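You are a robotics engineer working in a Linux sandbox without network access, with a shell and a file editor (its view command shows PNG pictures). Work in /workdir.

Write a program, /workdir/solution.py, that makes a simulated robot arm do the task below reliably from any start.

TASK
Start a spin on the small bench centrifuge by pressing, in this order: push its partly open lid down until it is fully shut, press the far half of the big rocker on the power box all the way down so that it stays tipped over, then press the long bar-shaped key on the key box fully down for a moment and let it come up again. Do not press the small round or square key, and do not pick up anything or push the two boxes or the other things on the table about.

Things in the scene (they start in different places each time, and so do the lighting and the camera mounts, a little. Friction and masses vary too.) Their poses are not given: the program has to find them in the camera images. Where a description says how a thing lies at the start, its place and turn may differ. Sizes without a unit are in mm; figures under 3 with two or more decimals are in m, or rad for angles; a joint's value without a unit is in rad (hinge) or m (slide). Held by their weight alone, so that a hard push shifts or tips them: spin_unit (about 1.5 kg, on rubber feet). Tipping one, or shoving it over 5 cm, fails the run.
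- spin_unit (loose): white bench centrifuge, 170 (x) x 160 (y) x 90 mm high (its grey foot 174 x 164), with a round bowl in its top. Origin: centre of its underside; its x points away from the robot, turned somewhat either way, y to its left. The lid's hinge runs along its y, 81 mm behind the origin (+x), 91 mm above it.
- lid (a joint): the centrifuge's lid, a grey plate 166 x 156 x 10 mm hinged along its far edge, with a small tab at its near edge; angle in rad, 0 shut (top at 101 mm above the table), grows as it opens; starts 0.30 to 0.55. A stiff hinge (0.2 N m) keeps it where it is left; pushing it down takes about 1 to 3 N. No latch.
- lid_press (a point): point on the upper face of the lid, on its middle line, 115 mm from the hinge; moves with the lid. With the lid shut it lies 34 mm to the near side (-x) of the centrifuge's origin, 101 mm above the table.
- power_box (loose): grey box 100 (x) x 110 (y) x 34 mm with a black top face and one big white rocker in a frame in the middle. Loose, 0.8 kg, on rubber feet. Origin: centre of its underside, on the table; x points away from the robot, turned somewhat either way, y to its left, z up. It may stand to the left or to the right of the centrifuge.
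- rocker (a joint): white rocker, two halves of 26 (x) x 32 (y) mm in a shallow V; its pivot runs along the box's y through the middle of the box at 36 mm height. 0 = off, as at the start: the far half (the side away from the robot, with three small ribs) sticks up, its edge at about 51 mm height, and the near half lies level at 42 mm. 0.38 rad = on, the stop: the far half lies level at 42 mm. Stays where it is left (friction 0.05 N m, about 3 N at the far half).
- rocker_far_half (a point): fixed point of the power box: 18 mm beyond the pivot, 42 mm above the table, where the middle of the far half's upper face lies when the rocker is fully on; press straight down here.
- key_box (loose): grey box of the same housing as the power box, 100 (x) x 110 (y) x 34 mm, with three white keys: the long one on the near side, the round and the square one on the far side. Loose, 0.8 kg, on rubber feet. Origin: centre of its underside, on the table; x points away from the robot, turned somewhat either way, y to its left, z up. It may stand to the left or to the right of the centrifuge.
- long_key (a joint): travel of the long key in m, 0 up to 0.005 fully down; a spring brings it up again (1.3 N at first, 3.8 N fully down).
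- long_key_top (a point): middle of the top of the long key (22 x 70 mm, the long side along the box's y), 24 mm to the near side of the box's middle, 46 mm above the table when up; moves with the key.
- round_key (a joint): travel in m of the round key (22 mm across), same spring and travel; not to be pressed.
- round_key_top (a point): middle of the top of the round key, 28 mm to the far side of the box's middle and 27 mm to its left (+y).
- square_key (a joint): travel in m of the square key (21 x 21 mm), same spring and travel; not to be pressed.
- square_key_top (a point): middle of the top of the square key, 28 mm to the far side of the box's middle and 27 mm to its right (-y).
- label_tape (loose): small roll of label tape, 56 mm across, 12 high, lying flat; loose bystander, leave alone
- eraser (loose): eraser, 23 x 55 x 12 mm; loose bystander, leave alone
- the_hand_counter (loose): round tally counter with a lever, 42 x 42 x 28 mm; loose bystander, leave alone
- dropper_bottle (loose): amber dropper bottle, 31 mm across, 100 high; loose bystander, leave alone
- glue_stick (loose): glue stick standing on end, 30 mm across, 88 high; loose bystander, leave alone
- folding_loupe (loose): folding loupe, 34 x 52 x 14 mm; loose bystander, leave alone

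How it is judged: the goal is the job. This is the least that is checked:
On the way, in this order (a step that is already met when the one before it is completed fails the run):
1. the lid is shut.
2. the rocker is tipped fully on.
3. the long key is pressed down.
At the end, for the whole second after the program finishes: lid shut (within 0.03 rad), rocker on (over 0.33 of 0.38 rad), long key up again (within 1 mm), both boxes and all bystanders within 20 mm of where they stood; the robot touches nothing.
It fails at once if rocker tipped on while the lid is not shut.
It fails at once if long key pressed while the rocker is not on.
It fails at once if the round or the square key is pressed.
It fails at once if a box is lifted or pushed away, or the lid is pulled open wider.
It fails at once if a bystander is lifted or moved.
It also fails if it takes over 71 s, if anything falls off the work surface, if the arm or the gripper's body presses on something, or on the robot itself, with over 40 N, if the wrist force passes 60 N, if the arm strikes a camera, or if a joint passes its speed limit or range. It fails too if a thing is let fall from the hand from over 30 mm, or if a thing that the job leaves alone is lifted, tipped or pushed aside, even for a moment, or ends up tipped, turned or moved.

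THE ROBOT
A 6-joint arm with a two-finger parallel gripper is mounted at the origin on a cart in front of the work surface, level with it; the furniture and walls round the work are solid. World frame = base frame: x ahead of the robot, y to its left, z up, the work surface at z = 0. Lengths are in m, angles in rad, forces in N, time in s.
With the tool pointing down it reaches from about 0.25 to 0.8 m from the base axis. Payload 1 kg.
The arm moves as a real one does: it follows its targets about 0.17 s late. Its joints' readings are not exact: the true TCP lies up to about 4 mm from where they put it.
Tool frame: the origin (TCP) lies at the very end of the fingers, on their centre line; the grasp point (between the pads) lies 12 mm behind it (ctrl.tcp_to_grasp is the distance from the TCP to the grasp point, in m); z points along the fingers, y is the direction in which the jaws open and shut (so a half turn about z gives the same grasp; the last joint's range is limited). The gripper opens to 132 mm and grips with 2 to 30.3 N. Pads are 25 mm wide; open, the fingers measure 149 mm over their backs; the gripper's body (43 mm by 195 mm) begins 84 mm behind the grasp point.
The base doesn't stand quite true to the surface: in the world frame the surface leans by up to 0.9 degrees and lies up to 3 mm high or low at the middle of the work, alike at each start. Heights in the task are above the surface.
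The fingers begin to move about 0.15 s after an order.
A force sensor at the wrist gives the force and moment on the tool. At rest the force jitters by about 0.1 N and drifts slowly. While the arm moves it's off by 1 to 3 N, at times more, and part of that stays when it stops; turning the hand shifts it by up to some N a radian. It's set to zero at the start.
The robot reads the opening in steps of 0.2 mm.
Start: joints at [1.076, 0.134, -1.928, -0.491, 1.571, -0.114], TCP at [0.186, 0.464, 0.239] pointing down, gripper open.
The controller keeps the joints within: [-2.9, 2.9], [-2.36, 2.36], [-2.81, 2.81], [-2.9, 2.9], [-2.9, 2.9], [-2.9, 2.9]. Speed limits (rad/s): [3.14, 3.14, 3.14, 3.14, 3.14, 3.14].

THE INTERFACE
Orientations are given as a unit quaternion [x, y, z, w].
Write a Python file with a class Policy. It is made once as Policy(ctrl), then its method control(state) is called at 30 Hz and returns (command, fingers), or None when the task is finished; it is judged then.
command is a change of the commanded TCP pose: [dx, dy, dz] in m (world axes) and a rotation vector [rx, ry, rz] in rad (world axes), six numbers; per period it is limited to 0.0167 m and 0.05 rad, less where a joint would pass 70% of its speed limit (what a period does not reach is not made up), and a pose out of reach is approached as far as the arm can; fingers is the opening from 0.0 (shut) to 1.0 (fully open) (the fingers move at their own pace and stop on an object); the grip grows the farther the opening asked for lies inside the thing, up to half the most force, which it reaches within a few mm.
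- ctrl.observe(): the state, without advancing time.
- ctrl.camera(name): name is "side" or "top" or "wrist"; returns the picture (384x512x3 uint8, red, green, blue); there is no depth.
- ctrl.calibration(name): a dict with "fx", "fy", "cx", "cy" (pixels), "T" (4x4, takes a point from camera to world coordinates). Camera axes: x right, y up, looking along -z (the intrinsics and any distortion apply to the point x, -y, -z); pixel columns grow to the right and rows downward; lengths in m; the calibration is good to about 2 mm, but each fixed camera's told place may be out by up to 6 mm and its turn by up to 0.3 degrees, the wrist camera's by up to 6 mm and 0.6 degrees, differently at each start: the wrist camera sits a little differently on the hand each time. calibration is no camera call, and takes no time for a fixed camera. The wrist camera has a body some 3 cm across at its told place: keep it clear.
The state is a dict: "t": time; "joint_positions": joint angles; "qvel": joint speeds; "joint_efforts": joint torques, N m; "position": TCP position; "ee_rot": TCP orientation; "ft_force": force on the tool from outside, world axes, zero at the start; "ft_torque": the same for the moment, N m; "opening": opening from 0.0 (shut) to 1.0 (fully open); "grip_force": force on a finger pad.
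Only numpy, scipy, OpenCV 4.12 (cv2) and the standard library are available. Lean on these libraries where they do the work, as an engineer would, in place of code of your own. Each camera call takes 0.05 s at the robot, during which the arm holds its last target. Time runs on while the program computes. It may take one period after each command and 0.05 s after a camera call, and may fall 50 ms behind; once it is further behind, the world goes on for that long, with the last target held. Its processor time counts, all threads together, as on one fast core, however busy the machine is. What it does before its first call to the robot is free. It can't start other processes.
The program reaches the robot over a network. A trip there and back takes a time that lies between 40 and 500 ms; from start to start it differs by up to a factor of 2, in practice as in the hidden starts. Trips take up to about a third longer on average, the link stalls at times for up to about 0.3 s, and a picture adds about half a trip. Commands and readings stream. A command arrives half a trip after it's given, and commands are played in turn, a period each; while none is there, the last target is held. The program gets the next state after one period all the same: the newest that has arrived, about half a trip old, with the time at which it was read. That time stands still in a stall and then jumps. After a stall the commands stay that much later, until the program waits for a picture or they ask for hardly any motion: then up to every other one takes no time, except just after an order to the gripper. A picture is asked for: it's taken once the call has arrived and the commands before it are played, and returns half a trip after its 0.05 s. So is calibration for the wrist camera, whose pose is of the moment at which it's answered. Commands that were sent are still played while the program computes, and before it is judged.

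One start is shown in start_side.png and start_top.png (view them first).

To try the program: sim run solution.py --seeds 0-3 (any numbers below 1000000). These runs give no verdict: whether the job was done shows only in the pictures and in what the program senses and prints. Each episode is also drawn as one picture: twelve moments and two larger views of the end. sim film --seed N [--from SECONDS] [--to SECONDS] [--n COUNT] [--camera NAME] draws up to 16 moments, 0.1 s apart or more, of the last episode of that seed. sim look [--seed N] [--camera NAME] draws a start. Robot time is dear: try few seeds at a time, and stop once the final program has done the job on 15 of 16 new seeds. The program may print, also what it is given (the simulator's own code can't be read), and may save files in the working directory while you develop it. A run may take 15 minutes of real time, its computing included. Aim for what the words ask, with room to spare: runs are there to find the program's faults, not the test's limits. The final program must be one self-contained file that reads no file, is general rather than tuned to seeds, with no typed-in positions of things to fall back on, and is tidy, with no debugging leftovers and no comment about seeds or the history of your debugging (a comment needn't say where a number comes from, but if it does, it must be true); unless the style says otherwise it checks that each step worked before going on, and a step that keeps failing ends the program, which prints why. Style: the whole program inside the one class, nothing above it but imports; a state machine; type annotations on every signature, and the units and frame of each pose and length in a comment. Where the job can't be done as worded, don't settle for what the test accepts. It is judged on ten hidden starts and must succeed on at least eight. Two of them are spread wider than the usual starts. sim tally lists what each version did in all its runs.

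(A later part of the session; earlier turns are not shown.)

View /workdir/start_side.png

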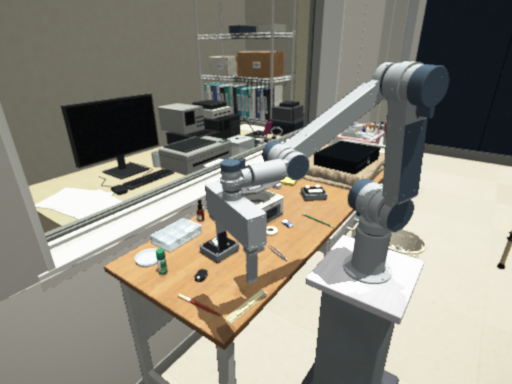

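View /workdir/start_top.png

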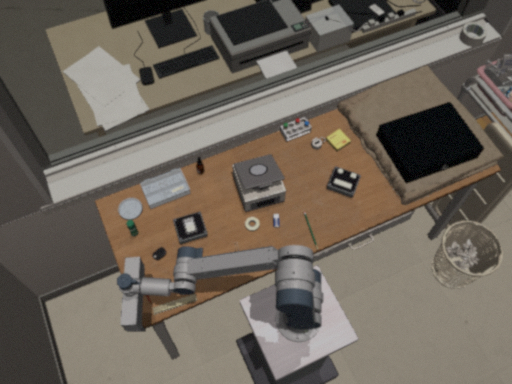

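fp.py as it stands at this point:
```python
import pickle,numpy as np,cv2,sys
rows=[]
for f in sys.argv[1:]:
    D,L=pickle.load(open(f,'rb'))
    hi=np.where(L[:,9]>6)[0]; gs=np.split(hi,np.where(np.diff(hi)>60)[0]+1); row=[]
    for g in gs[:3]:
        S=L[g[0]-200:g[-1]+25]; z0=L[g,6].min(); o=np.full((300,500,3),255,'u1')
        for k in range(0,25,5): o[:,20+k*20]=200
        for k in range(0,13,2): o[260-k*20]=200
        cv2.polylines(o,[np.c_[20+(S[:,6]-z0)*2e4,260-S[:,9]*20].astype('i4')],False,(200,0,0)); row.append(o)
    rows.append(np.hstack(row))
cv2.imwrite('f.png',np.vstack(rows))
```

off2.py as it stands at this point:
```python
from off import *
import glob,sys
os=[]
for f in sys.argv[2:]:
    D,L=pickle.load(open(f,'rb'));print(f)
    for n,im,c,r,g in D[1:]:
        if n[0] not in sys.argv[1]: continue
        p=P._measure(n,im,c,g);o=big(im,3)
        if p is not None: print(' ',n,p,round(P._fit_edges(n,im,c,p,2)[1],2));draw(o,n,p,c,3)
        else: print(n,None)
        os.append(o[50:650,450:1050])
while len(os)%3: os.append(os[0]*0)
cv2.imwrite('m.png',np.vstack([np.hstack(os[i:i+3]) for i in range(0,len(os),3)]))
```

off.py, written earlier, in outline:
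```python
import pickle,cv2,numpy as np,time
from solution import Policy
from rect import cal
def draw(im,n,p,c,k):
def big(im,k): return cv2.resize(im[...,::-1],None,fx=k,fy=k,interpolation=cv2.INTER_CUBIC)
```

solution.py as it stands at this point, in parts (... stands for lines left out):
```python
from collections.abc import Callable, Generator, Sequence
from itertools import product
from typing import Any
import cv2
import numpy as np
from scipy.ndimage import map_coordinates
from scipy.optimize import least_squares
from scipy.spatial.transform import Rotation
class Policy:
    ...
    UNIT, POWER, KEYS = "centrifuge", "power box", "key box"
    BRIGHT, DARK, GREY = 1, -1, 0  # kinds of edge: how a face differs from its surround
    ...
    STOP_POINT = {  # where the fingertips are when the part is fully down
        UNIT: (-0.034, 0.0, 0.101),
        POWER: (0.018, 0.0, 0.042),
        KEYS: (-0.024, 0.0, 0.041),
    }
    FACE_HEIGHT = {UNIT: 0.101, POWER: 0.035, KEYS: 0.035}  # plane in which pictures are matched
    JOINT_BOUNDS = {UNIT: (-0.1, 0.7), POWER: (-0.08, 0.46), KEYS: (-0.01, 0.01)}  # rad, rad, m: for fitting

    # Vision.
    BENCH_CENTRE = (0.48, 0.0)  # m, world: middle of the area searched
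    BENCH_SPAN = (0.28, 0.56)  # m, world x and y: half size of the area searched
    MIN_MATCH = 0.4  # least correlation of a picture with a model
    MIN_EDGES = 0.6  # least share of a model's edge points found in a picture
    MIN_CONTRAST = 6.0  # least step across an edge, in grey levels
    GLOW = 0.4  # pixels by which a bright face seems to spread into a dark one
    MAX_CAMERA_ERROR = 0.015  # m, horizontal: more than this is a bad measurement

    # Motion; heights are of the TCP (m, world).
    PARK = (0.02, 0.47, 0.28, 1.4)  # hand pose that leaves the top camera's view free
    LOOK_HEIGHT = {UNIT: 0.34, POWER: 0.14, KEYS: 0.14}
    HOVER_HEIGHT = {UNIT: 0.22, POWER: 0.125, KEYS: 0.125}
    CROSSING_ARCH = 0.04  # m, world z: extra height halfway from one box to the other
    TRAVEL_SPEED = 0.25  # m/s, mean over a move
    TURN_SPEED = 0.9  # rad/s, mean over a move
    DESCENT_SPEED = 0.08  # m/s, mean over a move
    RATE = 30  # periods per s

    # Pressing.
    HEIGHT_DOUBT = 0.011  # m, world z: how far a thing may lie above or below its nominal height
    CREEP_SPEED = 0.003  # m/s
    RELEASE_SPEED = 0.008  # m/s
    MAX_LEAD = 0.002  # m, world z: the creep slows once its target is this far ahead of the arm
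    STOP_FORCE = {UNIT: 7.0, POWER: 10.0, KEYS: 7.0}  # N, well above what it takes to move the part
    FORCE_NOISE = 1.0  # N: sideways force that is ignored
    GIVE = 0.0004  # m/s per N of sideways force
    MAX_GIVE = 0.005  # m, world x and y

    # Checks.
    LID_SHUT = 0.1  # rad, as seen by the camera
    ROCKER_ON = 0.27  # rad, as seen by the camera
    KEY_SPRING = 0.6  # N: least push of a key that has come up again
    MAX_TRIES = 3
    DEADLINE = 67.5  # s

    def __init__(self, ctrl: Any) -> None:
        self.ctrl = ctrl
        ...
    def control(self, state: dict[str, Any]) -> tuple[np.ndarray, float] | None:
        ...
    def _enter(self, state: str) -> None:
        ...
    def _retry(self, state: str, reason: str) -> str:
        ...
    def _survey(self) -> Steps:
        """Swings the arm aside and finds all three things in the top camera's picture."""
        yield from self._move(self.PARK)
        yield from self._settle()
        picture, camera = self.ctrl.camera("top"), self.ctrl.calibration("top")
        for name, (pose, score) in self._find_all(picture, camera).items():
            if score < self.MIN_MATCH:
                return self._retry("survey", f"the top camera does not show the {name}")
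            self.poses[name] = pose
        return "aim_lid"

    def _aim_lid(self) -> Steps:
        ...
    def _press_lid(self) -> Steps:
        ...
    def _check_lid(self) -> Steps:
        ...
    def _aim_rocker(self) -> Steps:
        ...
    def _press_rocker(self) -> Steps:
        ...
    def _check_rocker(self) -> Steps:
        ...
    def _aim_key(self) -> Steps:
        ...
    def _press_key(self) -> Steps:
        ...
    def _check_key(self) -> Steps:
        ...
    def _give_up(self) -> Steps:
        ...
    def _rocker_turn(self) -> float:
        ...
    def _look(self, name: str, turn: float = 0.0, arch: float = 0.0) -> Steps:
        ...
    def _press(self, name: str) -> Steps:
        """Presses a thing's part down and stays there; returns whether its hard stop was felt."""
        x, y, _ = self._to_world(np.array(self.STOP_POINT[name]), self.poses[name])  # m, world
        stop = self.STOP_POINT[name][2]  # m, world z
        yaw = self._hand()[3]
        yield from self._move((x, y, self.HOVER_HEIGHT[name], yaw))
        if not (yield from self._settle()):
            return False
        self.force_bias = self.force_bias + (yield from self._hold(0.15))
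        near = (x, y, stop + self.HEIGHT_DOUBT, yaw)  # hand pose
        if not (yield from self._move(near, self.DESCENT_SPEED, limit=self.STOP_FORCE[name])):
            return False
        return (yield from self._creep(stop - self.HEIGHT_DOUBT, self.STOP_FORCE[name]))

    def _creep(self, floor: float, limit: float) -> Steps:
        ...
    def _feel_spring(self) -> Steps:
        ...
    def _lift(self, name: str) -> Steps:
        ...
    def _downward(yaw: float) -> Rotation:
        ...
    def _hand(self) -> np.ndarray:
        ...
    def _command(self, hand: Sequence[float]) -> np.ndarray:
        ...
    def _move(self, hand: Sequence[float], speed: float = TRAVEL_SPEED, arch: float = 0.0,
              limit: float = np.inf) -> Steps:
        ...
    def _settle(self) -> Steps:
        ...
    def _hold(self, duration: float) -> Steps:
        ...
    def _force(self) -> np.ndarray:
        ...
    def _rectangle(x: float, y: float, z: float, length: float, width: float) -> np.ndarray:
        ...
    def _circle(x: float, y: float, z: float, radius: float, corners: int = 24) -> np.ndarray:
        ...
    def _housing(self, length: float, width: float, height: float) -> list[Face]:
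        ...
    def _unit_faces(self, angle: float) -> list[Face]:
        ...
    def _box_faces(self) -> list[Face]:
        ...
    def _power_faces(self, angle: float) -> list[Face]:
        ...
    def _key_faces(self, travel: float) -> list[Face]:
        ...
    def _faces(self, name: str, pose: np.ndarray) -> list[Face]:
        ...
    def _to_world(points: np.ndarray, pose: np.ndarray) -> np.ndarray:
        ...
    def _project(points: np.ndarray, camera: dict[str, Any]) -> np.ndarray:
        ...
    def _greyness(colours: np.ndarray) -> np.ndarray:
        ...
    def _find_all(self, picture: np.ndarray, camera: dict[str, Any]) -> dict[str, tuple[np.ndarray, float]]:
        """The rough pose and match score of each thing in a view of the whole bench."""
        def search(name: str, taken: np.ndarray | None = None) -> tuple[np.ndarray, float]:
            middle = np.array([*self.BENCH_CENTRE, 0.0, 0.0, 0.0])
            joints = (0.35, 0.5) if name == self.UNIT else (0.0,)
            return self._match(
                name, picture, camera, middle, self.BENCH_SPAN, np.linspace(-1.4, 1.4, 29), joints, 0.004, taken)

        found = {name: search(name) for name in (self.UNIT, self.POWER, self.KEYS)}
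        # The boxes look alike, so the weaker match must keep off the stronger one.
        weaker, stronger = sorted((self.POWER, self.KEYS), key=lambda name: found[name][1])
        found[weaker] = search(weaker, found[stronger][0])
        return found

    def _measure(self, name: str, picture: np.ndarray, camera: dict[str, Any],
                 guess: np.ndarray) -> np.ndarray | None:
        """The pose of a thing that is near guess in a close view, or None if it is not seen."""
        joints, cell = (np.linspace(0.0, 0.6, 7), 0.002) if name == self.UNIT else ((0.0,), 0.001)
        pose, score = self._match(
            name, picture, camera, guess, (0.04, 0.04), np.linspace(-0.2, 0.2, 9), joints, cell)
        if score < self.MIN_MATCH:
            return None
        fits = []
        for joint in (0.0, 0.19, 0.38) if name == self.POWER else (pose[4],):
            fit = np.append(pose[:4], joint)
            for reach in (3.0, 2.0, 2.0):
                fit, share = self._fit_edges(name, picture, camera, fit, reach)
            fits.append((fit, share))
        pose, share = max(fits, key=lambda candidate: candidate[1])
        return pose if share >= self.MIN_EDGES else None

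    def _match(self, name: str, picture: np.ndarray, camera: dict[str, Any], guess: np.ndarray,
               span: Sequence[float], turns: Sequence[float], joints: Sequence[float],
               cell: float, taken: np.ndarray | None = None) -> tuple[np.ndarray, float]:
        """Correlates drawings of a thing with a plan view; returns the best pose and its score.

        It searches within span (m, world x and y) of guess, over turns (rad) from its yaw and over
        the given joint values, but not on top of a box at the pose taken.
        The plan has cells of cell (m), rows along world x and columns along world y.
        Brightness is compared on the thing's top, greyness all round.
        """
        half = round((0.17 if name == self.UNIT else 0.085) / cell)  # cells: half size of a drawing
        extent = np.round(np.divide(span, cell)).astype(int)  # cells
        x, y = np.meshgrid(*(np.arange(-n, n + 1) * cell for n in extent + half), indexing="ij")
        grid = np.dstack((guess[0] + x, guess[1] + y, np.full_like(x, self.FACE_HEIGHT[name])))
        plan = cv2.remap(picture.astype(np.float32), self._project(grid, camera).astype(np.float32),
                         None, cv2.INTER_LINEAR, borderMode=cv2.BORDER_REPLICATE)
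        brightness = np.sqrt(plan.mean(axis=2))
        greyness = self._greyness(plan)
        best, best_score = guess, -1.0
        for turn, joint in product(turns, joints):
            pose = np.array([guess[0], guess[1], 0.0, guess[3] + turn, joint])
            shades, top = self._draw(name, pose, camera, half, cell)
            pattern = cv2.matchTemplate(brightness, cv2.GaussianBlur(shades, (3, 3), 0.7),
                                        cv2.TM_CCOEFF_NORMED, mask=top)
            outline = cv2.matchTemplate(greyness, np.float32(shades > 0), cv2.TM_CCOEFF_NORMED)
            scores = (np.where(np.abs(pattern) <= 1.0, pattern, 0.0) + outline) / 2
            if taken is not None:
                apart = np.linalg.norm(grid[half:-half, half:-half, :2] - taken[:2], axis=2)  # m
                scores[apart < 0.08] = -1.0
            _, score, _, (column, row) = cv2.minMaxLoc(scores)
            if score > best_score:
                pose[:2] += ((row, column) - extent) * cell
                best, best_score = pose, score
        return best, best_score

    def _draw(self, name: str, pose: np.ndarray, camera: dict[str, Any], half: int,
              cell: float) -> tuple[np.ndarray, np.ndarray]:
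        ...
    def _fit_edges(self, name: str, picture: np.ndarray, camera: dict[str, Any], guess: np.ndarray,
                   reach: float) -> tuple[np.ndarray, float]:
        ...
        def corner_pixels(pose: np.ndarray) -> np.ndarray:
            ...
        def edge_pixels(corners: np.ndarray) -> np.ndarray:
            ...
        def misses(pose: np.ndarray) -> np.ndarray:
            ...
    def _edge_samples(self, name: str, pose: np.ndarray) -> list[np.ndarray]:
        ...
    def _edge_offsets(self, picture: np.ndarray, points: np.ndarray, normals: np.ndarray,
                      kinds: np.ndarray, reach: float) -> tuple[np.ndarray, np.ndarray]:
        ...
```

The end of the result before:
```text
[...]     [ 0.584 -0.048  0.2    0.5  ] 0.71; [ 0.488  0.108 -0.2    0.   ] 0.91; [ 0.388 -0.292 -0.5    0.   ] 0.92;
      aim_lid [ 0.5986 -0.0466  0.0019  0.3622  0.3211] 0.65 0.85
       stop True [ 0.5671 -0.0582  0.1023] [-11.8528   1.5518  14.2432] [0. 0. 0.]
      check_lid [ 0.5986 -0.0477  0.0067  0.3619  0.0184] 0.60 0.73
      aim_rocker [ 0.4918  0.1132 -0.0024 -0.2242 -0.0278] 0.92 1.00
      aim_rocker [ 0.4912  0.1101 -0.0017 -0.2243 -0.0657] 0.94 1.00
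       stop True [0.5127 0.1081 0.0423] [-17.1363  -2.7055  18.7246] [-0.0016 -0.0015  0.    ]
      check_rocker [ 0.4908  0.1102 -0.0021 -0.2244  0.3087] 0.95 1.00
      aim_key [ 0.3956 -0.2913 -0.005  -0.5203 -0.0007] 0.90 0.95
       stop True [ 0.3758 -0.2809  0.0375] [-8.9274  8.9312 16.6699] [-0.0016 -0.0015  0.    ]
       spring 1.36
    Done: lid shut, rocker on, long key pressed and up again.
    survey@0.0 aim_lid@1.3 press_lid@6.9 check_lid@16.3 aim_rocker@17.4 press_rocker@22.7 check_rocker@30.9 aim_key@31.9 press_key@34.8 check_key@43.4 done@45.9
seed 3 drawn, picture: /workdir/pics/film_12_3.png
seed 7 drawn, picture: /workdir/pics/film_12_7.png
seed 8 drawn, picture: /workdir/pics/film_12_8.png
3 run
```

```bash
cd /workdir; python3 fp.py d/r92452.pk d/r92285.pk d/r18419.pk; python3 off2.py c d/r92452.pk d/r92285.pk d/r18419.pk; python3 -c "
import pickle,numpy as np
np.set_printoptions(precision=4,suppress=True,linewidth=200)
D,L=pickle.load(open('d/r18419.pk','rb'))
hi=np.where(L[:,9]>8)[0]; g=np.split(hi,np.where(np.diff(hi)>60)[0]+1)[1];print(L[g[0]-30:g[0]+24:2])"
```

View /workdir/f.png

View /workdir/m.png

```text
d/r92452.pk
  centrifuge [ 0.5318 -0.1221  0.0012 -0.0236  0.4186] 0.89
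  centrifuge [ 0.5318 -0.1222  0.0059 -0.0234  0.0329] 0.71
d/r92285.pk
  centrifuge [ 0.5067 -0.0973 -0.0017 -0.3687  0.3932] 0.83
  centrifuge [ 0.5063 -0.0969  0.0045 -0.3737  0.0292] 0.71
d/r18419.pk
  centrifuge [ 0.5986 -0.0466  0.0019  0.3622  0.3211] 0.86
  centrifuge [ 0.5986 -0.0477  0.0067  0.3619  0.0184] 0.73
[[ 28.775    0.5123   0.1073   0.043    0.5107   0.1078   0.0439   0.5681  -1.2743   2.3434]
 [ 28.8333   0.5123   0.1073   0.0428   0.5108   0.1078   0.0438   0.1709  -1.4497   2.3475]
 [ 28.9083   0.5123   0.1073   0.0426   0.5109   0.1078   0.0435  -0.5734  -1.724    1.9552]
 [ 28.975    0.5123   0.1073   0.0424   0.511    0.1079   0.0434  -1.1694  -1.3976   2.0463]
 [ 29.0417   0.5123   0.1073   0.0422   0.5111   0.1079   0.0433  -1.2513  -0.6747   1.6663]
 [ 29.1083   0.5123   0.1073   0.042    0.5115   0.108    0.0433  -0.5671  -0.0753   0.7057]
 [ 29.175    0.5123   0.1073   0.0418   0.5119   0.108    0.0434   0.2515   0.1106   0.0754]
 [ 29.2417   0.5123   0.1073   0.0416   0.5122   0.108    0.0434   0.0132  -0.1716  -0.0791]
 [ 29.3083   0.5123   0.1073   0.0414   0.5123   0.108    0.0433  -0.7839  -0.05     1.1689]
 [ 29.375    0.5123   0.1073   0.0412   0.5123   0.108    0.0432  -1.4777  -0.2425   1.5125]
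 [ 29.4333   0.5122   0.1073   0.041    0.5123   0.108    0.0431  -1.5449  -0.2956   1.5384]
 [ 29.5083   0.5122   0.1073   0.0408   0.5124   0.108    0.0429  -1.7572  -0.5315   1.4314]
 [ 29.575    0.5122   0.1073   0.0406   0.5124   0.108    0.0427  -2.0825  -0.5712   2.5801]
 [ 29.6417   0.5121   0.1073   0.0404   0.5125   0.1081   0.0426  -3.9731  -0.9915   4.8865]
 [ 29.7083   0.512    0.1073   0.0402   0.5125   0.1081   0.0426  -5.3958  -1.0902   6.6096]
 [ 29.775    0.5119   0.1073   0.04     0.5126   0.1081   0.0425  -6.9455  -1.108    8.2942]
 [ 29.8417   0.5117   0.1073   0.0398   0.5126   0.1081   0.0425  -8.4818  -1.408   10.1106]
 [ 29.9083   0.5117   0.1073   0.0398   0.5126   0.1081   0.0424 -10.0588  -1.7137  12.1298]
 [ 29.975    0.5117   0.1073   0.0398   0.5126   0.1081   0.0424 -11.7157  -1.9465  13.9309]
 [ 30.0417   0.5117   0.1073   0.0398   0.5127   0.1081   0.0423 -13.3763  -2.2799  15.4888]
 [ 30.1083   0.5117   0.1073   0.0398   0.5127   0.1081   0.0423 -15.0477  -2.3867  17.0698]
 [ 30.175    0.5117   0.1073   0.0398   0.5127   0.1081   0.0423 -16.4366  -2.3616  18.344 ]
 [ 30.2417   0.5117   0.1073   0.0398   0.5127   0.1081   0.0423 -17.1363  -2.7055  18.7246]
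 [ 30.3      0.5117   0.1073   0.0417   0.5127   0.1081   0.0423 -17.5595  -2.669   18.9506]
 [ 30.375    0.5117   0.1073   0.0472   0.5127   0.1081   0.0423 -17.7199  -2.6384  19.0265]
 [ 30.4417   0.5117   0.1073   0.0558   0.5127   0.1081   0.0423 -17.6017  -2.4653  19.0628]
 [ 30.5083   0.5117   0.1073   0.0668   0.5127   0.1081   0.0423 -16.5122  -2.5366  18.4388]]
```

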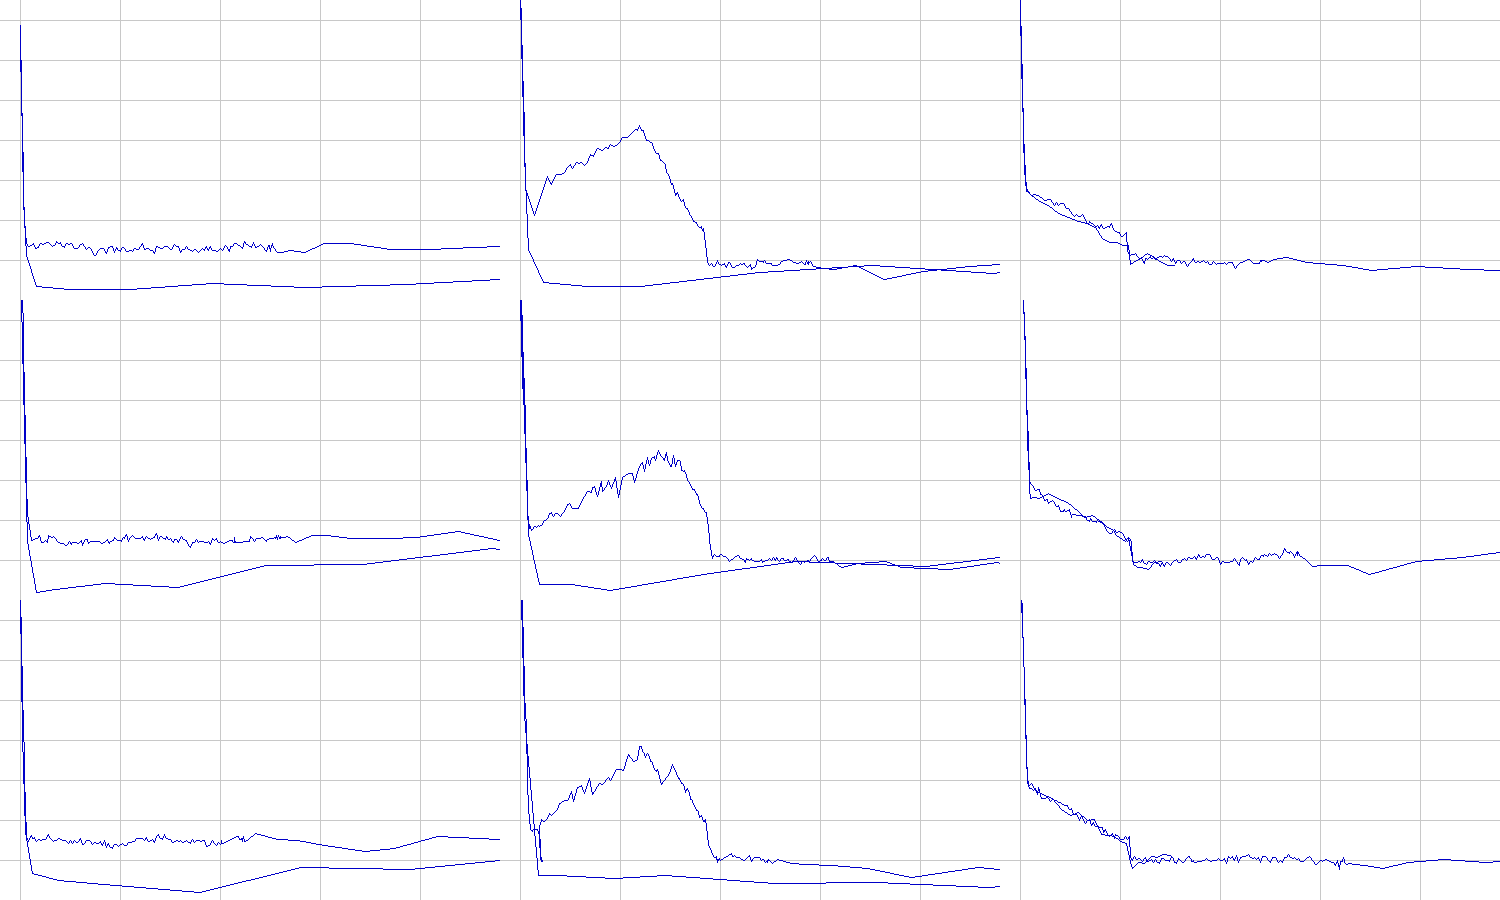

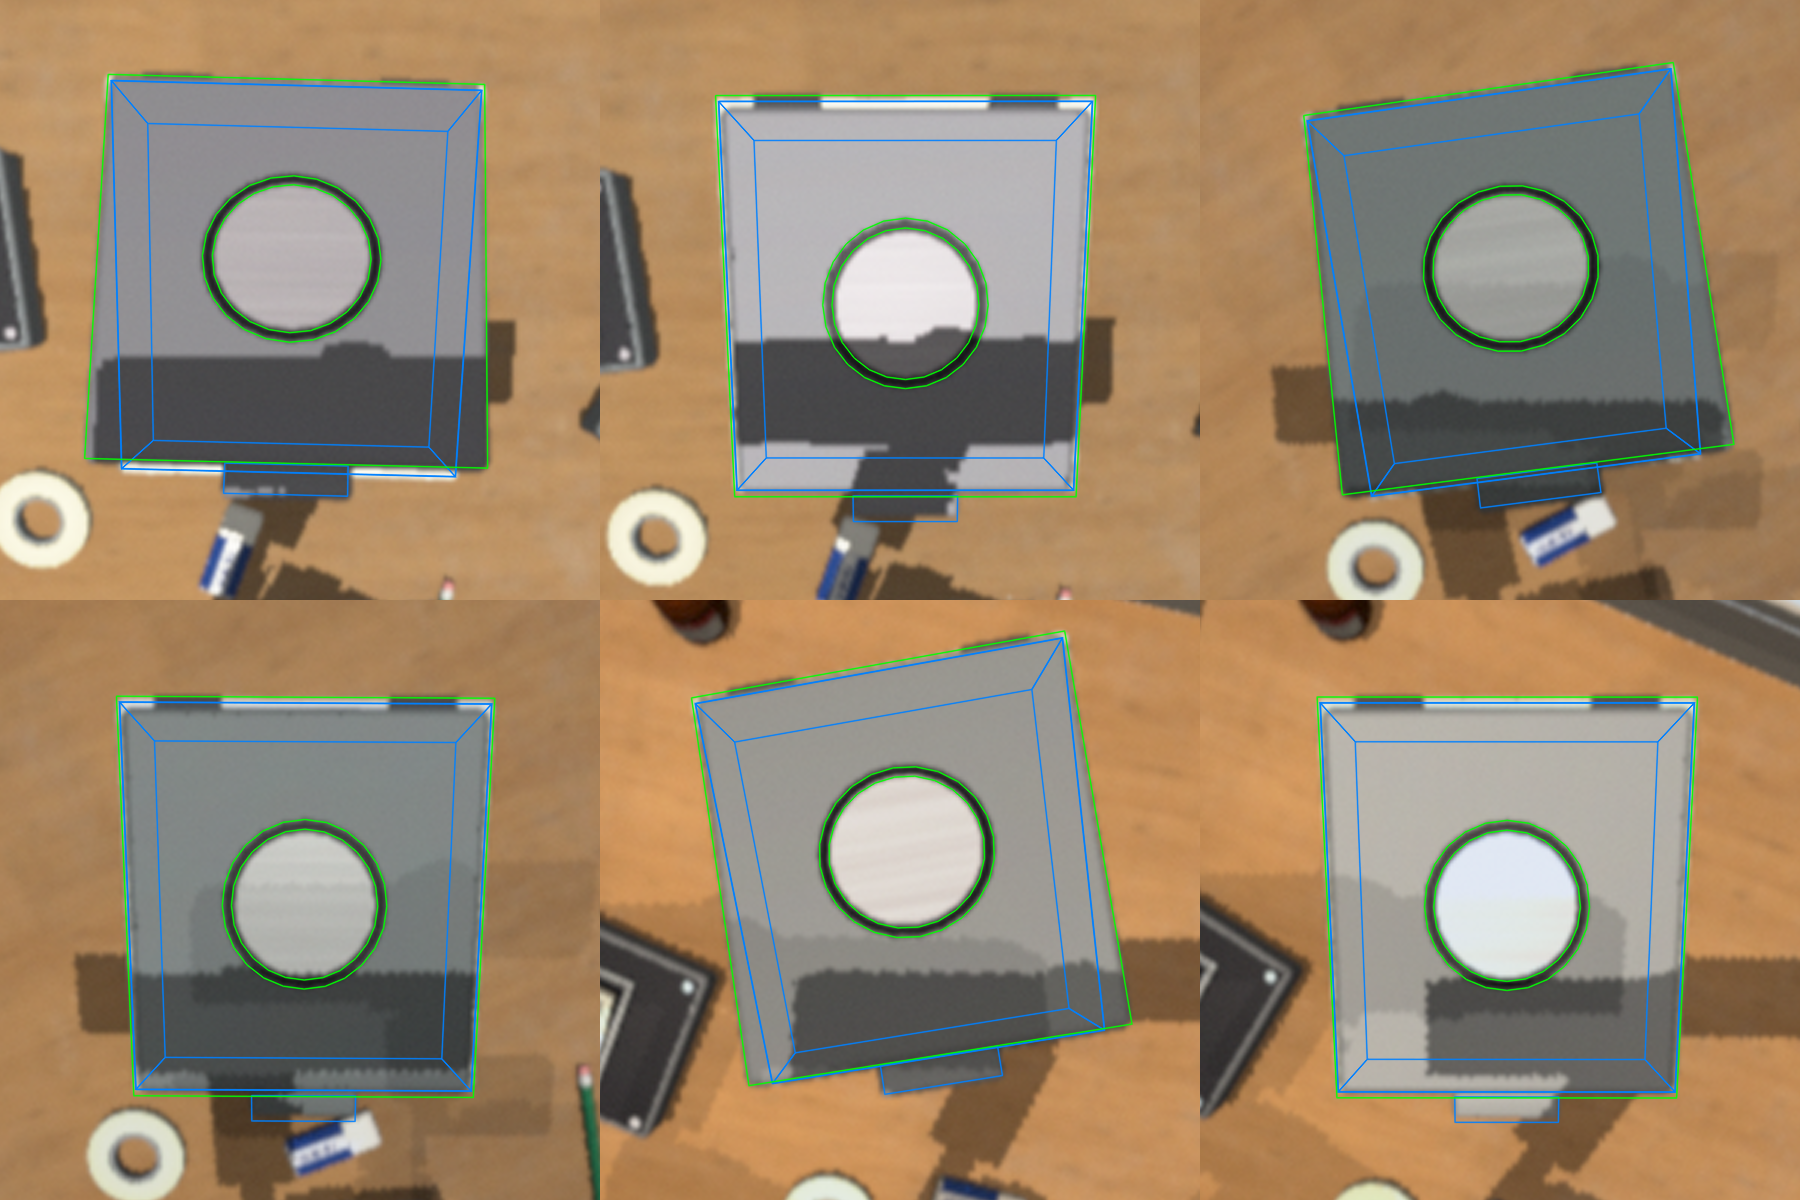

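```bash
cd /workdir; python3 - <<'E'
s=open('solution.py').read()
def rep(a,b):
    global s
    assert s.count(a)==1,a
    s=s.replace(a,b)
rep("    CREEP_SPEED = 0.003","    CREEP_START = 0.009  # m, world z: above the nominal stop\n    CREEP_SPEED = 0.0022")
rep("stop + self.HEIGHT_DOUBT, yaw)  # hand pose","stop + self.CREEP_START, yaw)  # hand pose (m, rad; world)")
rep("ROCKER_ON = 0.27","ROCKER_ON = 0.23")
rep("MIN_EDGES = 0.6","MIN_EDGES = 0.5")
rep("    # Checks.\n","    # Checks. The felt stop shows full travel; the camera, good to some 0.07 rad, that the part stayed.\n")
open('solution.py','w').write(s)
E
cat > stress.py <<'E'
from off import *
import glob
rng=np.random.default_rng(0)
def pert(im,k):
    g,ga=[((1.12,1,.82),1),((.85,1,1.12),1),((.5,.5,.5),1.1),((1.4,1.4,1.4),.9)][k]
    return np.clip(255*(im/255.)**ga*g+rng.normal(0,3,im.shape),0,255).astype('u1')
for f in sorted(glob.glob('d/r*.pk')):
    D,L=pickle.load(open(f,'rb'));_,im,c,r,_=D[0];out=[]
    for k in range(4):
        q=P._find_all(pert(im,k),c);out.append('%.3f/%.2f/%.2f'%(max(np.abs(q[n][0]-r[n][0])[:2].max() for n in r),max(abs(q[n][0][3]-r[n][0][3]) for n in r),min(v[1] for v in q.values())))
    for n in (P.POWER,P.KEYS):
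        i2=im.copy();p=r[n][0];cv2.fillPoly(i2,[P._project(P._rectangle(p[0],p[1]+.06,.035,.16,.09),c).round().astype('i4')],(90,90,92))
        q=P._find_all(i2,c);out.append('occl %.3f/%.2f/%.2f'%(np.abs(q[n][0]-p)[:2].max(),q[n][0][3]-p[3],q[n][1]))
    print(f,*out)
    for n,im,c,p,g in D[1:]:
        o=[]
        for k in range(4):
            q=P._measure(n,pert(im,k),c,g+rng.uniform(-1,1,5)*[.015,.015,0,.1,0]);o.append('NONE' if q is None else '%.4f/%.2f'%(np.abs(q-p)[:2].max(),q[4]))
        w='' if n==P.UNIT else 'wrong model %.2f'%P._match(P.KEYS if n==P.POWER else P.POWER,im,c,g,(.04,.04),np.linspace(-.2,.2,9),(0,),.001)[1]
        print('   ',n,*o,w)
E
python3 stress.py
```

```text
d/r17401.pk 0.004/0.00/0.80 0.000/0.00/0.80 0.000/0.00/0.79 0.000/0.00/0.80 occl 0.000/0.00/0.63 occl 0.000/0.00/0.62
    centrifuge 0.0012/0.52 0.0009/0.52 0.0012/0.53 0.0010/0.52 
    centrifuge 0.0020/0.03 0.0020/0.03 0.0019/0.03 0.0022/0.03 
    power box 0.0000/-0.01 0.0000/-0.03 0.0000/-0.03 0.0000/0.03 wrong model 0.48
    power box 0.0000/-0.02 0.0000/-0.02 0.0000/-0.03 0.0000/0.01 wrong model 0.50
    power box 0.0000/0.33 0.0000/0.33 0.0000/0.34 0.0000/0.30 wrong model 0.47
    key box 0.0000/0.00 0.0000/0.00 0.0000/0.00 0.0000/-0.00 wrong model 0.52
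    key box 0.0000/0.00 0.0000/0.00 0.0000/0.00 0.0001/-0.00 wrong model 0.54
    key box 0.0000/0.00 0.0000/0.00 0.0000/0.00 0.0000/-0.00 wrong model 0.54
d/r18419.pk 0.000/0.00/0.71 0.000/0.00/0.70 0.000/0.00/0.69 0.000/0.00/0.71 occl 0.176/-1.20/0.65 occl 0.000/0.00/0.63
    centrifuge 0.0001/0.32 0.0001/0.32 0.0001/0.32 0.0002/0.32 
    centrifuge 0.0001/0.01 0.0001/0.02 0.0002/0.01 0.0001/0.01 
    power box 0.0000/-0.03 0.0000/-0.03 0.0000/-0.03 0.0000/0.02 wrong model 0.48
    power box 0.0000/-0.07 0.0000/-0.06 0.0000/-0.08 0.0000/-0.02 wrong model 0.53
    power box 0.0000/0.31 0.0000/0.31 0.0000/0.31 0.0000/0.28 wrong model 0.50
    key box 0.0000/-0.00 0.0000/-0.00 0.0000/0.00 0.0000/-0.00 wrong model 0.52
d/r23027.pk 0.004/0.10/0.81 0.004/0.10/0.80 0.004/0.10/0.79 0.004/0.10/0.81 occl 0.276/-1.30/0.65 occl 0.000/0.00/0.61
    centrifuge 0.0011/0.48 0.0010/0.47 0.0009/0.47 0.0014/0.49 
    centrifuge 0.0008/0.04 0.0008/0.04 0.0008/0.03 0.0008/0.04 
    power box 0.0001/0.01 0.0000/-0.00 0.0000/0.00 0.0001/0.04 wrong model 0.50
    power box 0.0000/-0.05 0.0000/-0.04 0.0000/-0.06 0.0001/-0.02 wrong model 0.50
    power box 0.0000/0.39 0.0000/0.39 0.0001/0.39 0.0000/0.32 wrong model 0.49
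    key box 0.0000/0.00 0.0000/0.00 0.0000/0.00 0.0000/-0.00 wrong model 0.51
    key box 0.0000/-0.00 0.0000/-0.00 0.0000/-0.00 0.0000/-0.00 wrong model 0.50
d/r91413.pk 0.000/0.10/0.68 0.000/0.00/0.68 0.000/0.00/0.67 0.000/0.00/0.69 occl 0.000/0.00/0.64 occl 0.004/0.00/0.63
    centrifuge 0.0012/0.48 0.0008/0.47 0.0013/0.48 0.0011/0.48 
    centrifuge 0.0020/0.01 0.0023/0.03 0.0020/0.02 0.0022/0.02 
    power box 0.0000/-0.01 0.0000/-0.01 0.0001/-0.02 0.0000/0.03 wrong model 0.45
    power box 0.0000/-0.04 0.0000/-0.04 0.0000/-0.05 0.0000/-0.01 wrong model 0.47
    power box 0.0000/0.33 0.0000/0.33 0.0000/0.33 0.0000/0.29 wrong model 0.46
    key box 0.0000/0.00 0.0000/0.00 0.0000/0.00 0.0001/-0.00 wrong model 0.50
    key box 0.0000/-0.00 0.0000/-0.00 0.0000/-0.00 0.0000/-0.00 wrong model 0.50
d/r92285.pk 0.000/0.00/0.87 0.000/0.00/0.87 0.004/0.00/0.85 0.000/0.00/0.87 occl 0.188/1.00/0.65 occl 0.000/-0.10/0.63
    centrifuge 0.0001/0.39 0.0002/0.39 0.0002/0.39 0.0000/0.39 
    centrifuge 0.0002/0.02 0.0001/0.02 0.0001/0.02 0.0001/0.03 
    power box 0.0000/0.01 0.0000/-0.01 0.0000/-0.01 0.0000/0.04 wrong model 0.46
    power box 0.0000/-0.02 0.0000/-0.01 0.0000/-0.03 0.0000/0.02 wrong model 0.51
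    power box 0.0000/0.31 0.0000/0.32 0.0000/0.32 0.0000/0.30 wrong model 0.49
    key box 0.0000/-0.00 0.0000/-0.00 0.0000/-0.00 0.0000/-0.00 wrong model 0.53
d/r92452.pk 0.000/0.10/0.79 0.000/0.00/0.80 0.000/0.00/0.78 0.000/0.10/0.80 occl 0.000/0.10/0.65 occl 0.000/0.00/0.63
    centrifuge 0.0000/0.42 0.0002/0.42 0.0001/0.42 0.0001/0.42 
    centrifuge 0.0000/0.04 0.0001/0.03 0.0001/0.03 0.0001/0.04 
    power box 0.0000/-0.03 0.0000/-0.05 0.0000/-0.04 0.0000/0.02 wrong model 0.50
    power box 0.0000/-0.06 0.0000/-0.06 0.0001/-0.08 0.0000/-0.01 wrong model 0.54
    power box 0.0000/0.35 0.0000/0.36 0.0000/0.34 0.0000/0.30 wrong model 0.50
    key box 0.0000/-0.00 0.0000/-0.00 0.0000/0.00 0.0000/-0.00 wrong model 0.55
d/r9634.pk 0.000/0.00/0.65 0.000/0.00/0.65 0.000/0.00/0.63 0.000/0.00/0.66 occl 0.000/0.00/0.63 occl 0.000/0.00/0.58
    centrifuge 0.0009/0.52 0.0007/0.51 0.0008/0.52 0.0006/0.51 
    centrifuge 0.0024/0.02 0.0023/0.01 0.0021/0.02 0.0024/0.02 
    power box 0.0000/0.01 0.0000/0.01 0.0000/-0.00 0.0000/0.02 wrong model 0.53
    power box 0.0000/-0.01 0.0000/-0.02 0.0000/-0.02 0.0000/0.01 wrong model 0.53
    power box 0.0000/0.34 0.0000/0.34 0.0000/0.34 0.0000/0.33 wrong model 0.51
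    key box 0.0000/-0.00 0.0000/-0.00 0.0000/-0.00 0.0000/-0.00 wrong model 0.50
    key box 0.0000/-0.00 0.0000/0.00 0.0000/0.00 0.0000/-0.00 wrong model 0.50
```

```bash
cd /workdir; python3 - <<'E'
s=open('solution.py').read()
def rep(a,b):
    global s
    assert s.count(a)==1,a
    s=s.replace(a,b)
rep("def search(name: str, taken: np.ndarray | None = None)","def search(name: str, taken: Sequence[tuple[np.ndarray, float]] = ())")
rep("must keep off the stronger one.","must keep off the stronger one and the centrifuge.")
rep("search(weaker, found[stronger][0])","search(weaker, ((found[stronger][0], 0.08), (found[self.UNIT][0], 0.12)))")
rep("cell: float, taken: np.ndarray | None = None)","cell: float, taken: Sequence[tuple[np.ndarray, float]] = ())")
rep("but not on top of a box at the pose taken.","but not within each (pose, radius in m) of taken.")
rep('''            if taken is not None:
                apart = np.linalg.norm(grid[half:-half, half:-half, :2] - taken[:2], axis=2)  # m
                scores[apart < 0.08] = -1.0
''','''            for other, radius in taken:
                scores[np.linalg.norm(grid[half:-half, half:-half, :2] - other[:2], axis=2) < radius] = -1.0
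''')
rep("    MIN_EDGES =","    MIN_CLOSE_MATCH = {UNIT: 0.4, POWER: 0.65, KEYS: 0.65}  # the same in a close view; tells the boxes apart\n    MIN_EDGES =")
rep("        if score < self.MIN_MATCH:\n            return None","        if score < self.MIN_CLOSE_MATCH[name]:\n            return None")
open('solution.py','w').write(s)
E
sed -e '/for n,im,c,p,g in D/,$d' -e 's/range(4)/range(0)/' -e "s/print(f,\*out)/print(f,*out,r[P.UNIT][0][:2])/" -e "s/q\[n\]\[1\]))/q[n][1]));out.append(q[n][0][:2])/" stress.py > s2.py; python3 s2.py; cat solution.py | sed -n 1,330p
```

```text
d/r17401.pk occl 0.000/0.00/0.63 [0.424 0.268] occl 0.000/0.00/0.62 [ 0.444 -0.28 ] [0.5   0.024]
d/r18419.pk occl 0.004/-0.10/0.63 [0.484 0.112] occl 0.000/0.00/0.63 [ 0.388 -0.292] [ 0.584 -0.048]
d/r23027.pk occl 0.000/-0.10/0.58 [ 0.416 -0.46 ] occl 0.000/0.00/0.61 [0.376 0.256] [ 0.52 -0.16]
d/r91413.pk occl 0.000/0.00/0.64 [ 0.384 -0.244] occl 0.004/0.00/0.63 [0.408 0.168] [ 0.584 -0.148]
d/r92285.pk occl 0.004/0.00/0.61 [ 0.404 -0.308] occl 0.000/-0.10/0.63 [0.388 0.288] [ 0.504 -0.092]
d/r92452.pk occl 0.000/0.10/0.65 [ 0.468 -0.36 ] occl 0.000/0.00/0.63 [0.544 0.068] [ 0.524 -0.128]
d/r9634.pk occl 0.000/0.00/0.63 [0.392 0.232] occl 0.000/0.00/0.58 [ 0.428 -0.284] [ 0.604 -0.152]
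from collections.abc import Callable, Generator, Sequence
from itertools import product
from typing import Any

import cv2
import numpy as np
from scipy.ndimage import map_coordinates
from scipy.optimize import least_squares
from scipy.spatial.transform import Rotation


class Policy:
    """Starts the centrifuge: shuts its lid, tips the rocker on, taps the long key.

    The top camera finds the three things and the wrist camera measures each from above.
    The shut fingers press straight down until the force sensor feels the hard stop.
    Another look checks the lid and the rocker; the key is felt coming up again.

    Each state is a generator that yields one command per period and returns the next state:
        survey -> aim_lid -> press_lid -> check_lid -> aim_rocker -> press_rocker
        -> check_rocker -> aim_key -> press_key -> check_key -> done
    A step that fails is begun again; one that keeps failing leads to give_up.

    Units are m, rad, N and s. The pose of a thing is [x, y, z, yaw, joint]: its origin (m)
    and turn (rad) in the world frame, then its lid or rocker angle (rad) or key travel (m).
    A hand pose is [x, y, z, yaw]: the TCP (m) and the heading of the tool's x axis (rad) in
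    the world frame, with the fingers pointing down.
    """

    Steps = Generator[np.ndarray, None, Any]  # yields TCP pose changes (m, rad; world axes)
    Face = tuple[np.ndarray, float, int | None]  # corners (m), relative brightness, kind of edge

    UNIT, POWER, KEYS = "centrifuge", "power box", "key box"
    BRIGHT, DARK, GREY = 1, -1, 0  # kinds of edge: how a face differs from its surround

    # Geometry (m, each thing's own frame).
    STOP_POINT = {  # where the fingertips are when the part is fully down
        UNIT: (-0.034, 0.0, 0.101),
        POWER: (0.018, 0.0, 0.042),
        KEYS: (-0.024, 0.0, 0.041),
    }
    FACE_HEIGHT = {UNIT: 0.101, POWER: 0.035, KEYS: 0.035}  # plane in which pictures are matched
    JOINT_BOUNDS = {UNIT: (-0.1, 0.7), POWER: (-0.08, 0.46), KEYS: (-0.01, 0.01)}  # rad, rad, m: for fitting

    # Vision.
    BENCH_CENTRE = (0.48, 0.0)  # m, world: middle of the area searched
    BENCH_SPAN = (0.28, 0.56)  # m, world x and y: half size of the area searched
    MIN_MATCH = 0.4  # least correlation of a picture with a model
    MIN_CLOSE_MATCH = {UNIT: 0.4, POWER: 0.65, KEYS: 0.65}  # the same in a close view; tells the boxes apart
    MIN_EDGES = 0.5  # least share of a model's edge points found in a picture
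    MIN_CONTRAST = 6.0  # least step across an edge, in grey levels
    GLOW = 0.4  # pixels by which a bright face seems to spread into a dark one
    MAX_CAMERA_ERROR = 0.015  # m, horizontal: more than this is a bad measurement

    # Motion; heights are of the TCP (m, world).
    PARK = (0.02, 0.47, 0.28, 1.4)  # hand pose that leaves the top camera's view free
    LOOK_HEIGHT = {UNIT: 0.34, POWER: 0.14, KEYS: 0.14}
    HOVER_HEIGHT = {UNIT: 0.22, POWER: 0.125, KEYS: 0.125}
    CROSSING_ARCH = 0.04  # m, world z: extra height halfway from one box to the other
    TRAVEL_SPEED = 0.25  # m/s, mean over a move
    TURN_SPEED = 0.9  # rad/s, mean over a move
    DESCENT_SPEED = 0.08  # m/s, mean over a move
    RATE = 30  # periods per s

    # Pressing.
    HEIGHT_DOUBT = 0.011  # m, world z: how far a thing may lie above or below its nominal height
    CREEP_START = 0.009  # m, world z: above the nominal stop
    CREEP_SPEED = 0.0022  # m/s
    RELEASE_SPEED = 0.008  # m/s
    MAX_LEAD = 0.002  # m, world z: the creep slows once its target is this far ahead of the arm
    STOP_FORCE = {UNIT: 7.0, POWER: 10.0, KEYS: 7.0}  # N, well above what it takes to move the part
    FORCE_NOISE = 1.0  # N: sideways force that is ignored
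    GIVE = 0.0004  # m/s per N of sideways force
    MAX_GIVE = 0.005  # m, world x and y

    # Checks. The felt stop shows full travel; the camera, good to some 0.07 rad, that the part stayed.
    LID_SHUT = 0.1  # rad, as seen by the camera
    ROCKER_ON = 0.23  # rad, as seen by the camera
    KEY_SPRING = 0.6  # N: least push of a key that has come up again
    MAX_TRIES = 3
    DEADLINE = 67.5  # s

    def __init__(self, ctrl: Any) -> None:
        self.ctrl = ctrl
        self.reading = ctrl.observe()
        self.position = np.array(self.reading["position"], float)  # commanded TCP (m, world)
        self.rotation = Rotation.from_quat(self.reading["ee_rot"])  # commanded tool to world
        camera = np.asarray(ctrl.calibration("wrist")["T"])[:3, 3]  # m, world
        self.camera_place = self.rotation.inv().apply(camera - self.position)  # m, tool frame
        self.camera_error = np.zeros(3)  # m, tool frame: seen minus true place of a box
        self.force_bias = np.zeros(3)  # N, world axes
        self.poses: dict[str, np.ndarray] = {}
        self.failures: dict[str, int] = {}
        self.states: dict[str, Callable[[], Policy.Steps]] = {
            "survey": self._survey,
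            "aim_lid": self._aim_lid,
            "press_lid": self._press_lid,
            "check_lid": self._check_lid,
            "aim_rocker": self._aim_rocker,
            "press_rocker": self._press_rocker,
            "check_rocker": self._check_rocker,
            "aim_key": self._aim_key,
            "press_key": self._press_key,
            "check_key": self._check_key,
            "give_up": self._give_up,
        }
        self._enter("survey")

    # ------------------------------------------------------------------ state machine

    def control(self, state: dict[str, Any]) -> tuple[np.ndarray, float] | None:
        """Runs the current state for one period; the fingers stay shut throughout."""
        self.reading = state
        if state["t"] > self.DEADLINE and self.state not in ("give_up", "done"):
            print(f"Giving up: out of time in {self.state}.")
            self._enter("give_up")
        while self.state != "done":
            try:
                return next(self.steps), 0.0
            except StopIteration as finished:
                self._enter(finished.value)
        return None

    def _enter(self, state: str) -> None:
        self.state = state
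        self.steps = None if state == "done" else self.states[state]()

    def _retry(self, state: str, reason: str) -> str:
        """Counts a failure; returns the state to go back to, or give_up."""
        self.failures[state] = self.failures.get(state, 0) + 1
        if self.failures[state] >= self.MAX_TRIES:
            print(f"Giving up: {reason}.")
            return "give_up"
        print(f"Trying again: {reason}.")
        return state

    def _survey(self) -> Steps:
        """Swings the arm aside and finds all three things in the top camera's picture."""
        yield from self._move(self.PARK)
        yield from self._settle()
        picture, camera = self.ctrl.camera("top"), self.ctrl.calibration("top")
        for name, (pose, score) in self._find_all(picture, camera).items():
            if score < self.MIN_MATCH:
                return self._retry("survey", f"the top camera does not show the {name}")
            self.poses[name] = pose
        return "aim_lid"

    def _aim_lid(self) -> Steps:
        pose = yield from self._look(self.UNIT)
        if pose is None:
            return self._retry("aim_lid", "the wrist camera does not show the lid")
        self.poses[self.UNIT] = pose
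        return "press_lid"

    def _press_lid(self) -> Steps:
        felt = yield from self._press(self.UNIT)
        yield from self._lift(self.UNIT)
        if not felt:
            return self._retry("aim_lid", "the lid's stop was not felt where it should be")
        return "check_lid"

    def _check_lid(self) -> Steps:
        pose = yield from self._look(self.UNIT)
        if pose is None:
            return self._retry("check_lid", "the lid cannot be seen after the press")
        if pose[4] > self.LID_SHUT:
            return self._retry("aim_lid", f"the lid is still open by {pose[4]:.2f} rad")
        return "aim_rocker"

    def _aim_rocker(self) -> Steps:
        """Looks twice, a quarter turn apart: the camera's error turns with the hand, the box does not."""
        self.camera_error = np.zeros(3)
        seen, axes = [], []
        for turn in (0.0, self._rocker_turn()):
            pose = yield from self._look(self.POWER, turn)
            if pose is None:
                return self._retry("aim_rocker", "the wrist camera does not show the power box")
            seen.append(pose)
            axes.append(self.rotation.as_matrix()[:2, :2])
        error = np.linalg.solve(axes[1] - axes[0], seen[1][:2] - seen[0][:2])  # m, tool x and y
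        if np.linalg.norm(error) > self.MAX_CAMERA_ERROR:
            return self._retry("aim_rocker", "two views of the power box disagree")
        self.camera_error[:2] = error
        seen[1][:2] -= axes[1] @ error
        self.poses[self.POWER] = seen[1]
        return "press_rocker"

    def _press_rocker(self) -> Steps:
        felt = yield from self._press(self.POWER)
        yield from self._lift(self.POWER)
        if not felt:
            return self._retry("aim_rocker", "the rocker's stop was not felt where it should be")
        return "check_rocker"

    def _check_rocker(self) -> Steps:
        pose = yield from self._look(self.POWER, self._hand()[3] - self.poses[self.POWER][3])
        if pose is None:
            return self._retry("check_rocker", "the rocker cannot be seen after the press")
        if pose[4] < self.ROCKER_ON:
            return self._retry("aim_rocker", f"the rocker is tipped by only {pose[4]:.2f} rad")
        return "aim_key"

    def _aim_key(self) -> Steps:
        pose = yield from self._look(self.KEYS, arch=self.CROSSING_ARCH)
        if pose is None:
            return self._retry("aim_key", "the wrist camera does not show the key box")
        self.poses[self.KEYS] = pose
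        return "press_key"

    def _press_key(self) -> Steps:
        if not (yield from self._press(self.KEYS)):
            yield from self._lift(self.KEYS)
            return self._retry("aim_key", "the long key's stop was not felt where it should be")
        return "check_key"

    def _check_key(self) -> Steps:
        spring = yield from self._feel_spring()
        yield from self._lift(self.KEYS)
        yield from self._settle()
        if spring < self.KEY_SPRING:
            return self._retry("aim_key", "the long key did not follow the fingers up")
        print("Done: lid shut, rocker on, long key pressed and up again.")
        return "done"

    def _give_up(self) -> Steps:
        """Lifts the fingers clear of whatever they may touch."""
        yield from self._move(self._hand() + (0.0, 0.0, 0.06, 0.0))
        return "done"

    # ------------------------------------------------------------------ skills

    def _rocker_turn(self) -> float:
        """Hand yaw (rad, box frame) that puts the fingertips' narrow side along the rocker.

        Of the two such turns it is the one that keeps the last joint nearer mid-range.
        """
        x, y, _, yaw, _ = self.poses[self.POWER]
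        return float(np.copysign(np.pi / 2, np.arctan2(y, x) - yaw))

    def _look(self, name: str, turn: float = 0.0, arch: float = 0.0) -> Steps:
        """Brings the wrist camera over a thing; returns the thing's pose, or None if unseen.

        turn is the hand's yaw in the thing's frame (rad); arch is passed on to _move.
        """
        guess = self.poses[name]
        yaw = guess[3] + turn
        x, y, _ = guess[:3] - self._downward(yaw).apply(self.camera_place)  # m, world
        yield from self._move((x, y, self.LOOK_HEIGHT[name], yaw), arch=arch)
        yield from self._settle()
        picture, camera = self.ctrl.camera("wrist"), self.ctrl.calibration("wrist")
        pose = self._measure(name, picture, camera, guess)
        if pose is not None:
            pose[:3] -= self.rotation.apply(self.camera_error)
        return pose

    def _press(self, name: str) -> Steps:
        """Presses a thing's part down and stays there; returns whether its hard stop was felt."""
        x, y, _ = self._to_world(np.array(self.STOP_POINT[name]), self.poses[name])  # m, world
        stop = self.STOP_POINT[name][2]  # m, world z
        yaw = self._hand()[3]
        yield from self._move((x, y, self.HOVER_HEIGHT[name], yaw))
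        if not (yield from self._settle()):
            return False
        self.force_bias = self.force_bias + (yield from self._hold(0.15))
        near = (x, y, stop + self.CREEP_START, yaw)  # hand pose (m, rad; world)
        if not (yield from self._move(near, self.DESCENT_SPEED, limit=self.STOP_FORCE[name])):
            return False
        return (yield from self._creep(stop - self.HEIGHT_DOUBT, self.STOP_FORCE[name]))

    def _creep(self, floor: float, limit: float) -> Steps:
        """Sinks slowly; returns whether the upward force stays over limit (N) above floor (m, world z).

        The target slows when it gets ahead of the last reading, so late readings do not make it press
        hard, and it gives way to sideways force, so the fingertips do not drag the thing along.
        """
        yield from self._settle()
        start = self.position[:2]  # m, world
        slack = self.reading["position"][2] - self.position[2]  # m, world z: offset at rest
        while self.position[2] > floor - self.MAX_LEAD:
            if self._force()[2] > limit and (yield from self._hold(0.4))[2] > limit:
                return True
            hand, sideways = self._hand(), self._force()[:2]
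            push = sideways - np.clip(sideways, -self.FORCE_NOISE, self.FORCE_NOISE)  # N, world
            hand[:2] = np.clip(hand[:2] + push * self.GIVE / self.RATE, start - self.MAX_GIVE, start + self.MAX_GIVE)
            lead = self.reading["position"][2] - hand[2] - slack  # m, world z
            hand[2] -= self.CREEP_SPEED / self.RATE * (1.0 if lead < self.MAX_LEAD else 0.3)
            yield self._command(hand)
        return False

    def _feel_spring(self) -> Steps:
        """Rises slowly off the key's stop; returns how hard (N) it still pushes near the top of its travel."""
        bottom = self.reading["position"][2]  # m, world z
        rises, forces = [], []  # m above the stop, N upward
        while self.position[2] < bottom + 0.02 and self.reading["position"][2] < bottom + 0.008:
            yield self._command(self._hand() + (0.0, 0.0, self.RELEASE_SPEED / self.RATE, 0.0))
            rises.append(self.reading["position"][2] - bottom)
            forces.append(self._force()[2])
        touching, clear = (np.interp(np.linspace(*stretch), np.maximum.accumulate(rises), forces).mean()
                           for stretch in ((0.0035, 0.0048), (0.006, 0.008)))
        return float(touching - clear)

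    def _lift(self, name: str) -> Steps:
        """Rises straight up off a thing."""
        x, y, _, yaw = self._hand()
        yield from self._move((x, y, self.HOVER_HEIGHT[name], yaw), self.TRAVEL_SPEED / 2)

    # ------------------------------------------------------------------ motion

    @staticmethod
    def _downward(yaw: float) -> Rotation:
        """Tool-to-world rotation with the fingers down and the tool's x axis at yaw (rad, world)."""
        return Rotation.from_euler("xz", (np.pi, yaw))

    def _hand(self) -> np.ndarray:
        """The commanded hand pose (m, rad; world)."""
        axis = self.rotation.apply((1.0, 0.0, 0.0))
        return np.append(self.position, np.arctan2(axis[1], axis[0]))

    def _command(self, hand: Sequence[float]) -> np.ndarray:
        """The command that takes the target to a nearby hand pose (m, rad; world)."""
        position, rotation = np.array(hand[:3]), self._downward(hand[3])
        change = np.append(position - self.position, (rotation * self.rotation.inv()).as_rotvec())
        self.position, self.rotation = position, rotation
        return change

    def _move(self, hand: Sequence[float], speed: float = TRAVEL_SPEED, arch: float = 0.0,
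              limit: float = np.inf) -> Steps:
        """Eases round the base to a hand pose (m, rad; world), arch (m) higher at halfway.

        Returns False if cut short by an upward force over limit (N).
```

```bash
cd /workdir; sed -i 's|# hand pose that leaves|# hand pose (m, rad; world) that leaves|; s|# m, horizontal: more than|# m, tool x and y: more than|' solution.py; sim run solution.py --seeds 100-107
```

```text
seed 100: ran (48.91 s, 3.33 s of it while the program computed)
  peaks (forces smoothed over 0.04 s; joint_speed as a share of its limit): {'wrist_N': 19.39, 'joint_speed': 0.49}
  printed:
    Done: lid shut, rocker on, long key pressed and up again.
seed 101: ran (48.56 s, 3.31 s of it while the program computed)
  peaks (forces smoothed over 0.04 s; joint_speed as a share of its limit): {'wrist_N': 15.02, 'joint_speed': 0.48}
  printed:
    Done: lid shut, rocker on, long key pressed and up again.
seed 102: ran (53.11 s, 3.33 s of it while the program computed)
  peaks (forces smoothed over 0.04 s; joint_speed as a share of its limit): {'wrist_N': 15.62, 'joint_speed': 0.48}
  printed:
    Done: lid shut, rocker on, long key pressed and up again.
seed 103: ran (50.91 s, 3.34 s of it while the program computed)
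  peaks (forces smoothed over 0.04 s; joint_speed as a share of its limit): {'wrist_N': 17.3, 'joint_speed': 0.47}
  printed:
    Done: lid shut, rocker on, long key pressed and up again.
seed 104: ran (47.01 s, 3.32 s of it while the program computed)
  peaks (forces smoothed over 0.04 s; joint_speed as a share of its limit): {'wrist_N': 15.98, 'joint_speed': 0.45}
  printed:
    Done: lid shut, rocker on, long key pressed and up again.
seed 105: ran (48.37 s, 3.27 s of it while the program computed)
  peaks (forces smoothed over 0.04 s; joint_speed as a share of its limit): {'wrist_N': 19.41, 'joint_speed': 0.49}
  printed:
    Done: lid shut, rocker on, long key pressed and up again.
seed 106: ran (49.9 s, 3.34 s of it while the program computed)
  peaks (forces smoothed over 0.04 s; joint_speed as a share of its limit): {'wrist_N': 16.71, 'joint_speed': 0.49}
  printed:
    Done: lid shut, rocker on, long key pressed and up again.
seed 107: ran (49.75 s, 3.38 s of it while the program computed)
  peaks (forces smoothed over 0.04 s; joint_speed as a share of its limit): {'wrist_N': 15.55, 'joint_speed': 0.48}
  printed:
    Done: lid shut, rocker on, long key pressed and up again.
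seed 100 drawn, picture: /workdir/pics/film_20_100.png
seed 101 drawn, picture: /workdir/pics/film_20_101.png
seed 102 drawn, picture: /workdir/pics/film_20_102.png
seed 103 drawn, picture: /workdir/pics/film_20_103.png
seed 104 drawn, picture: /workdir/pics/film_20_104.png
seed 105 drawn, picture: /workdir/pics/film_20_105.png
seed 106 drawn, picture: /workdir/pics/film_20_106.png
seed 107 drawn, picture: /workdir/pics/film_20_107.png
8 run
```

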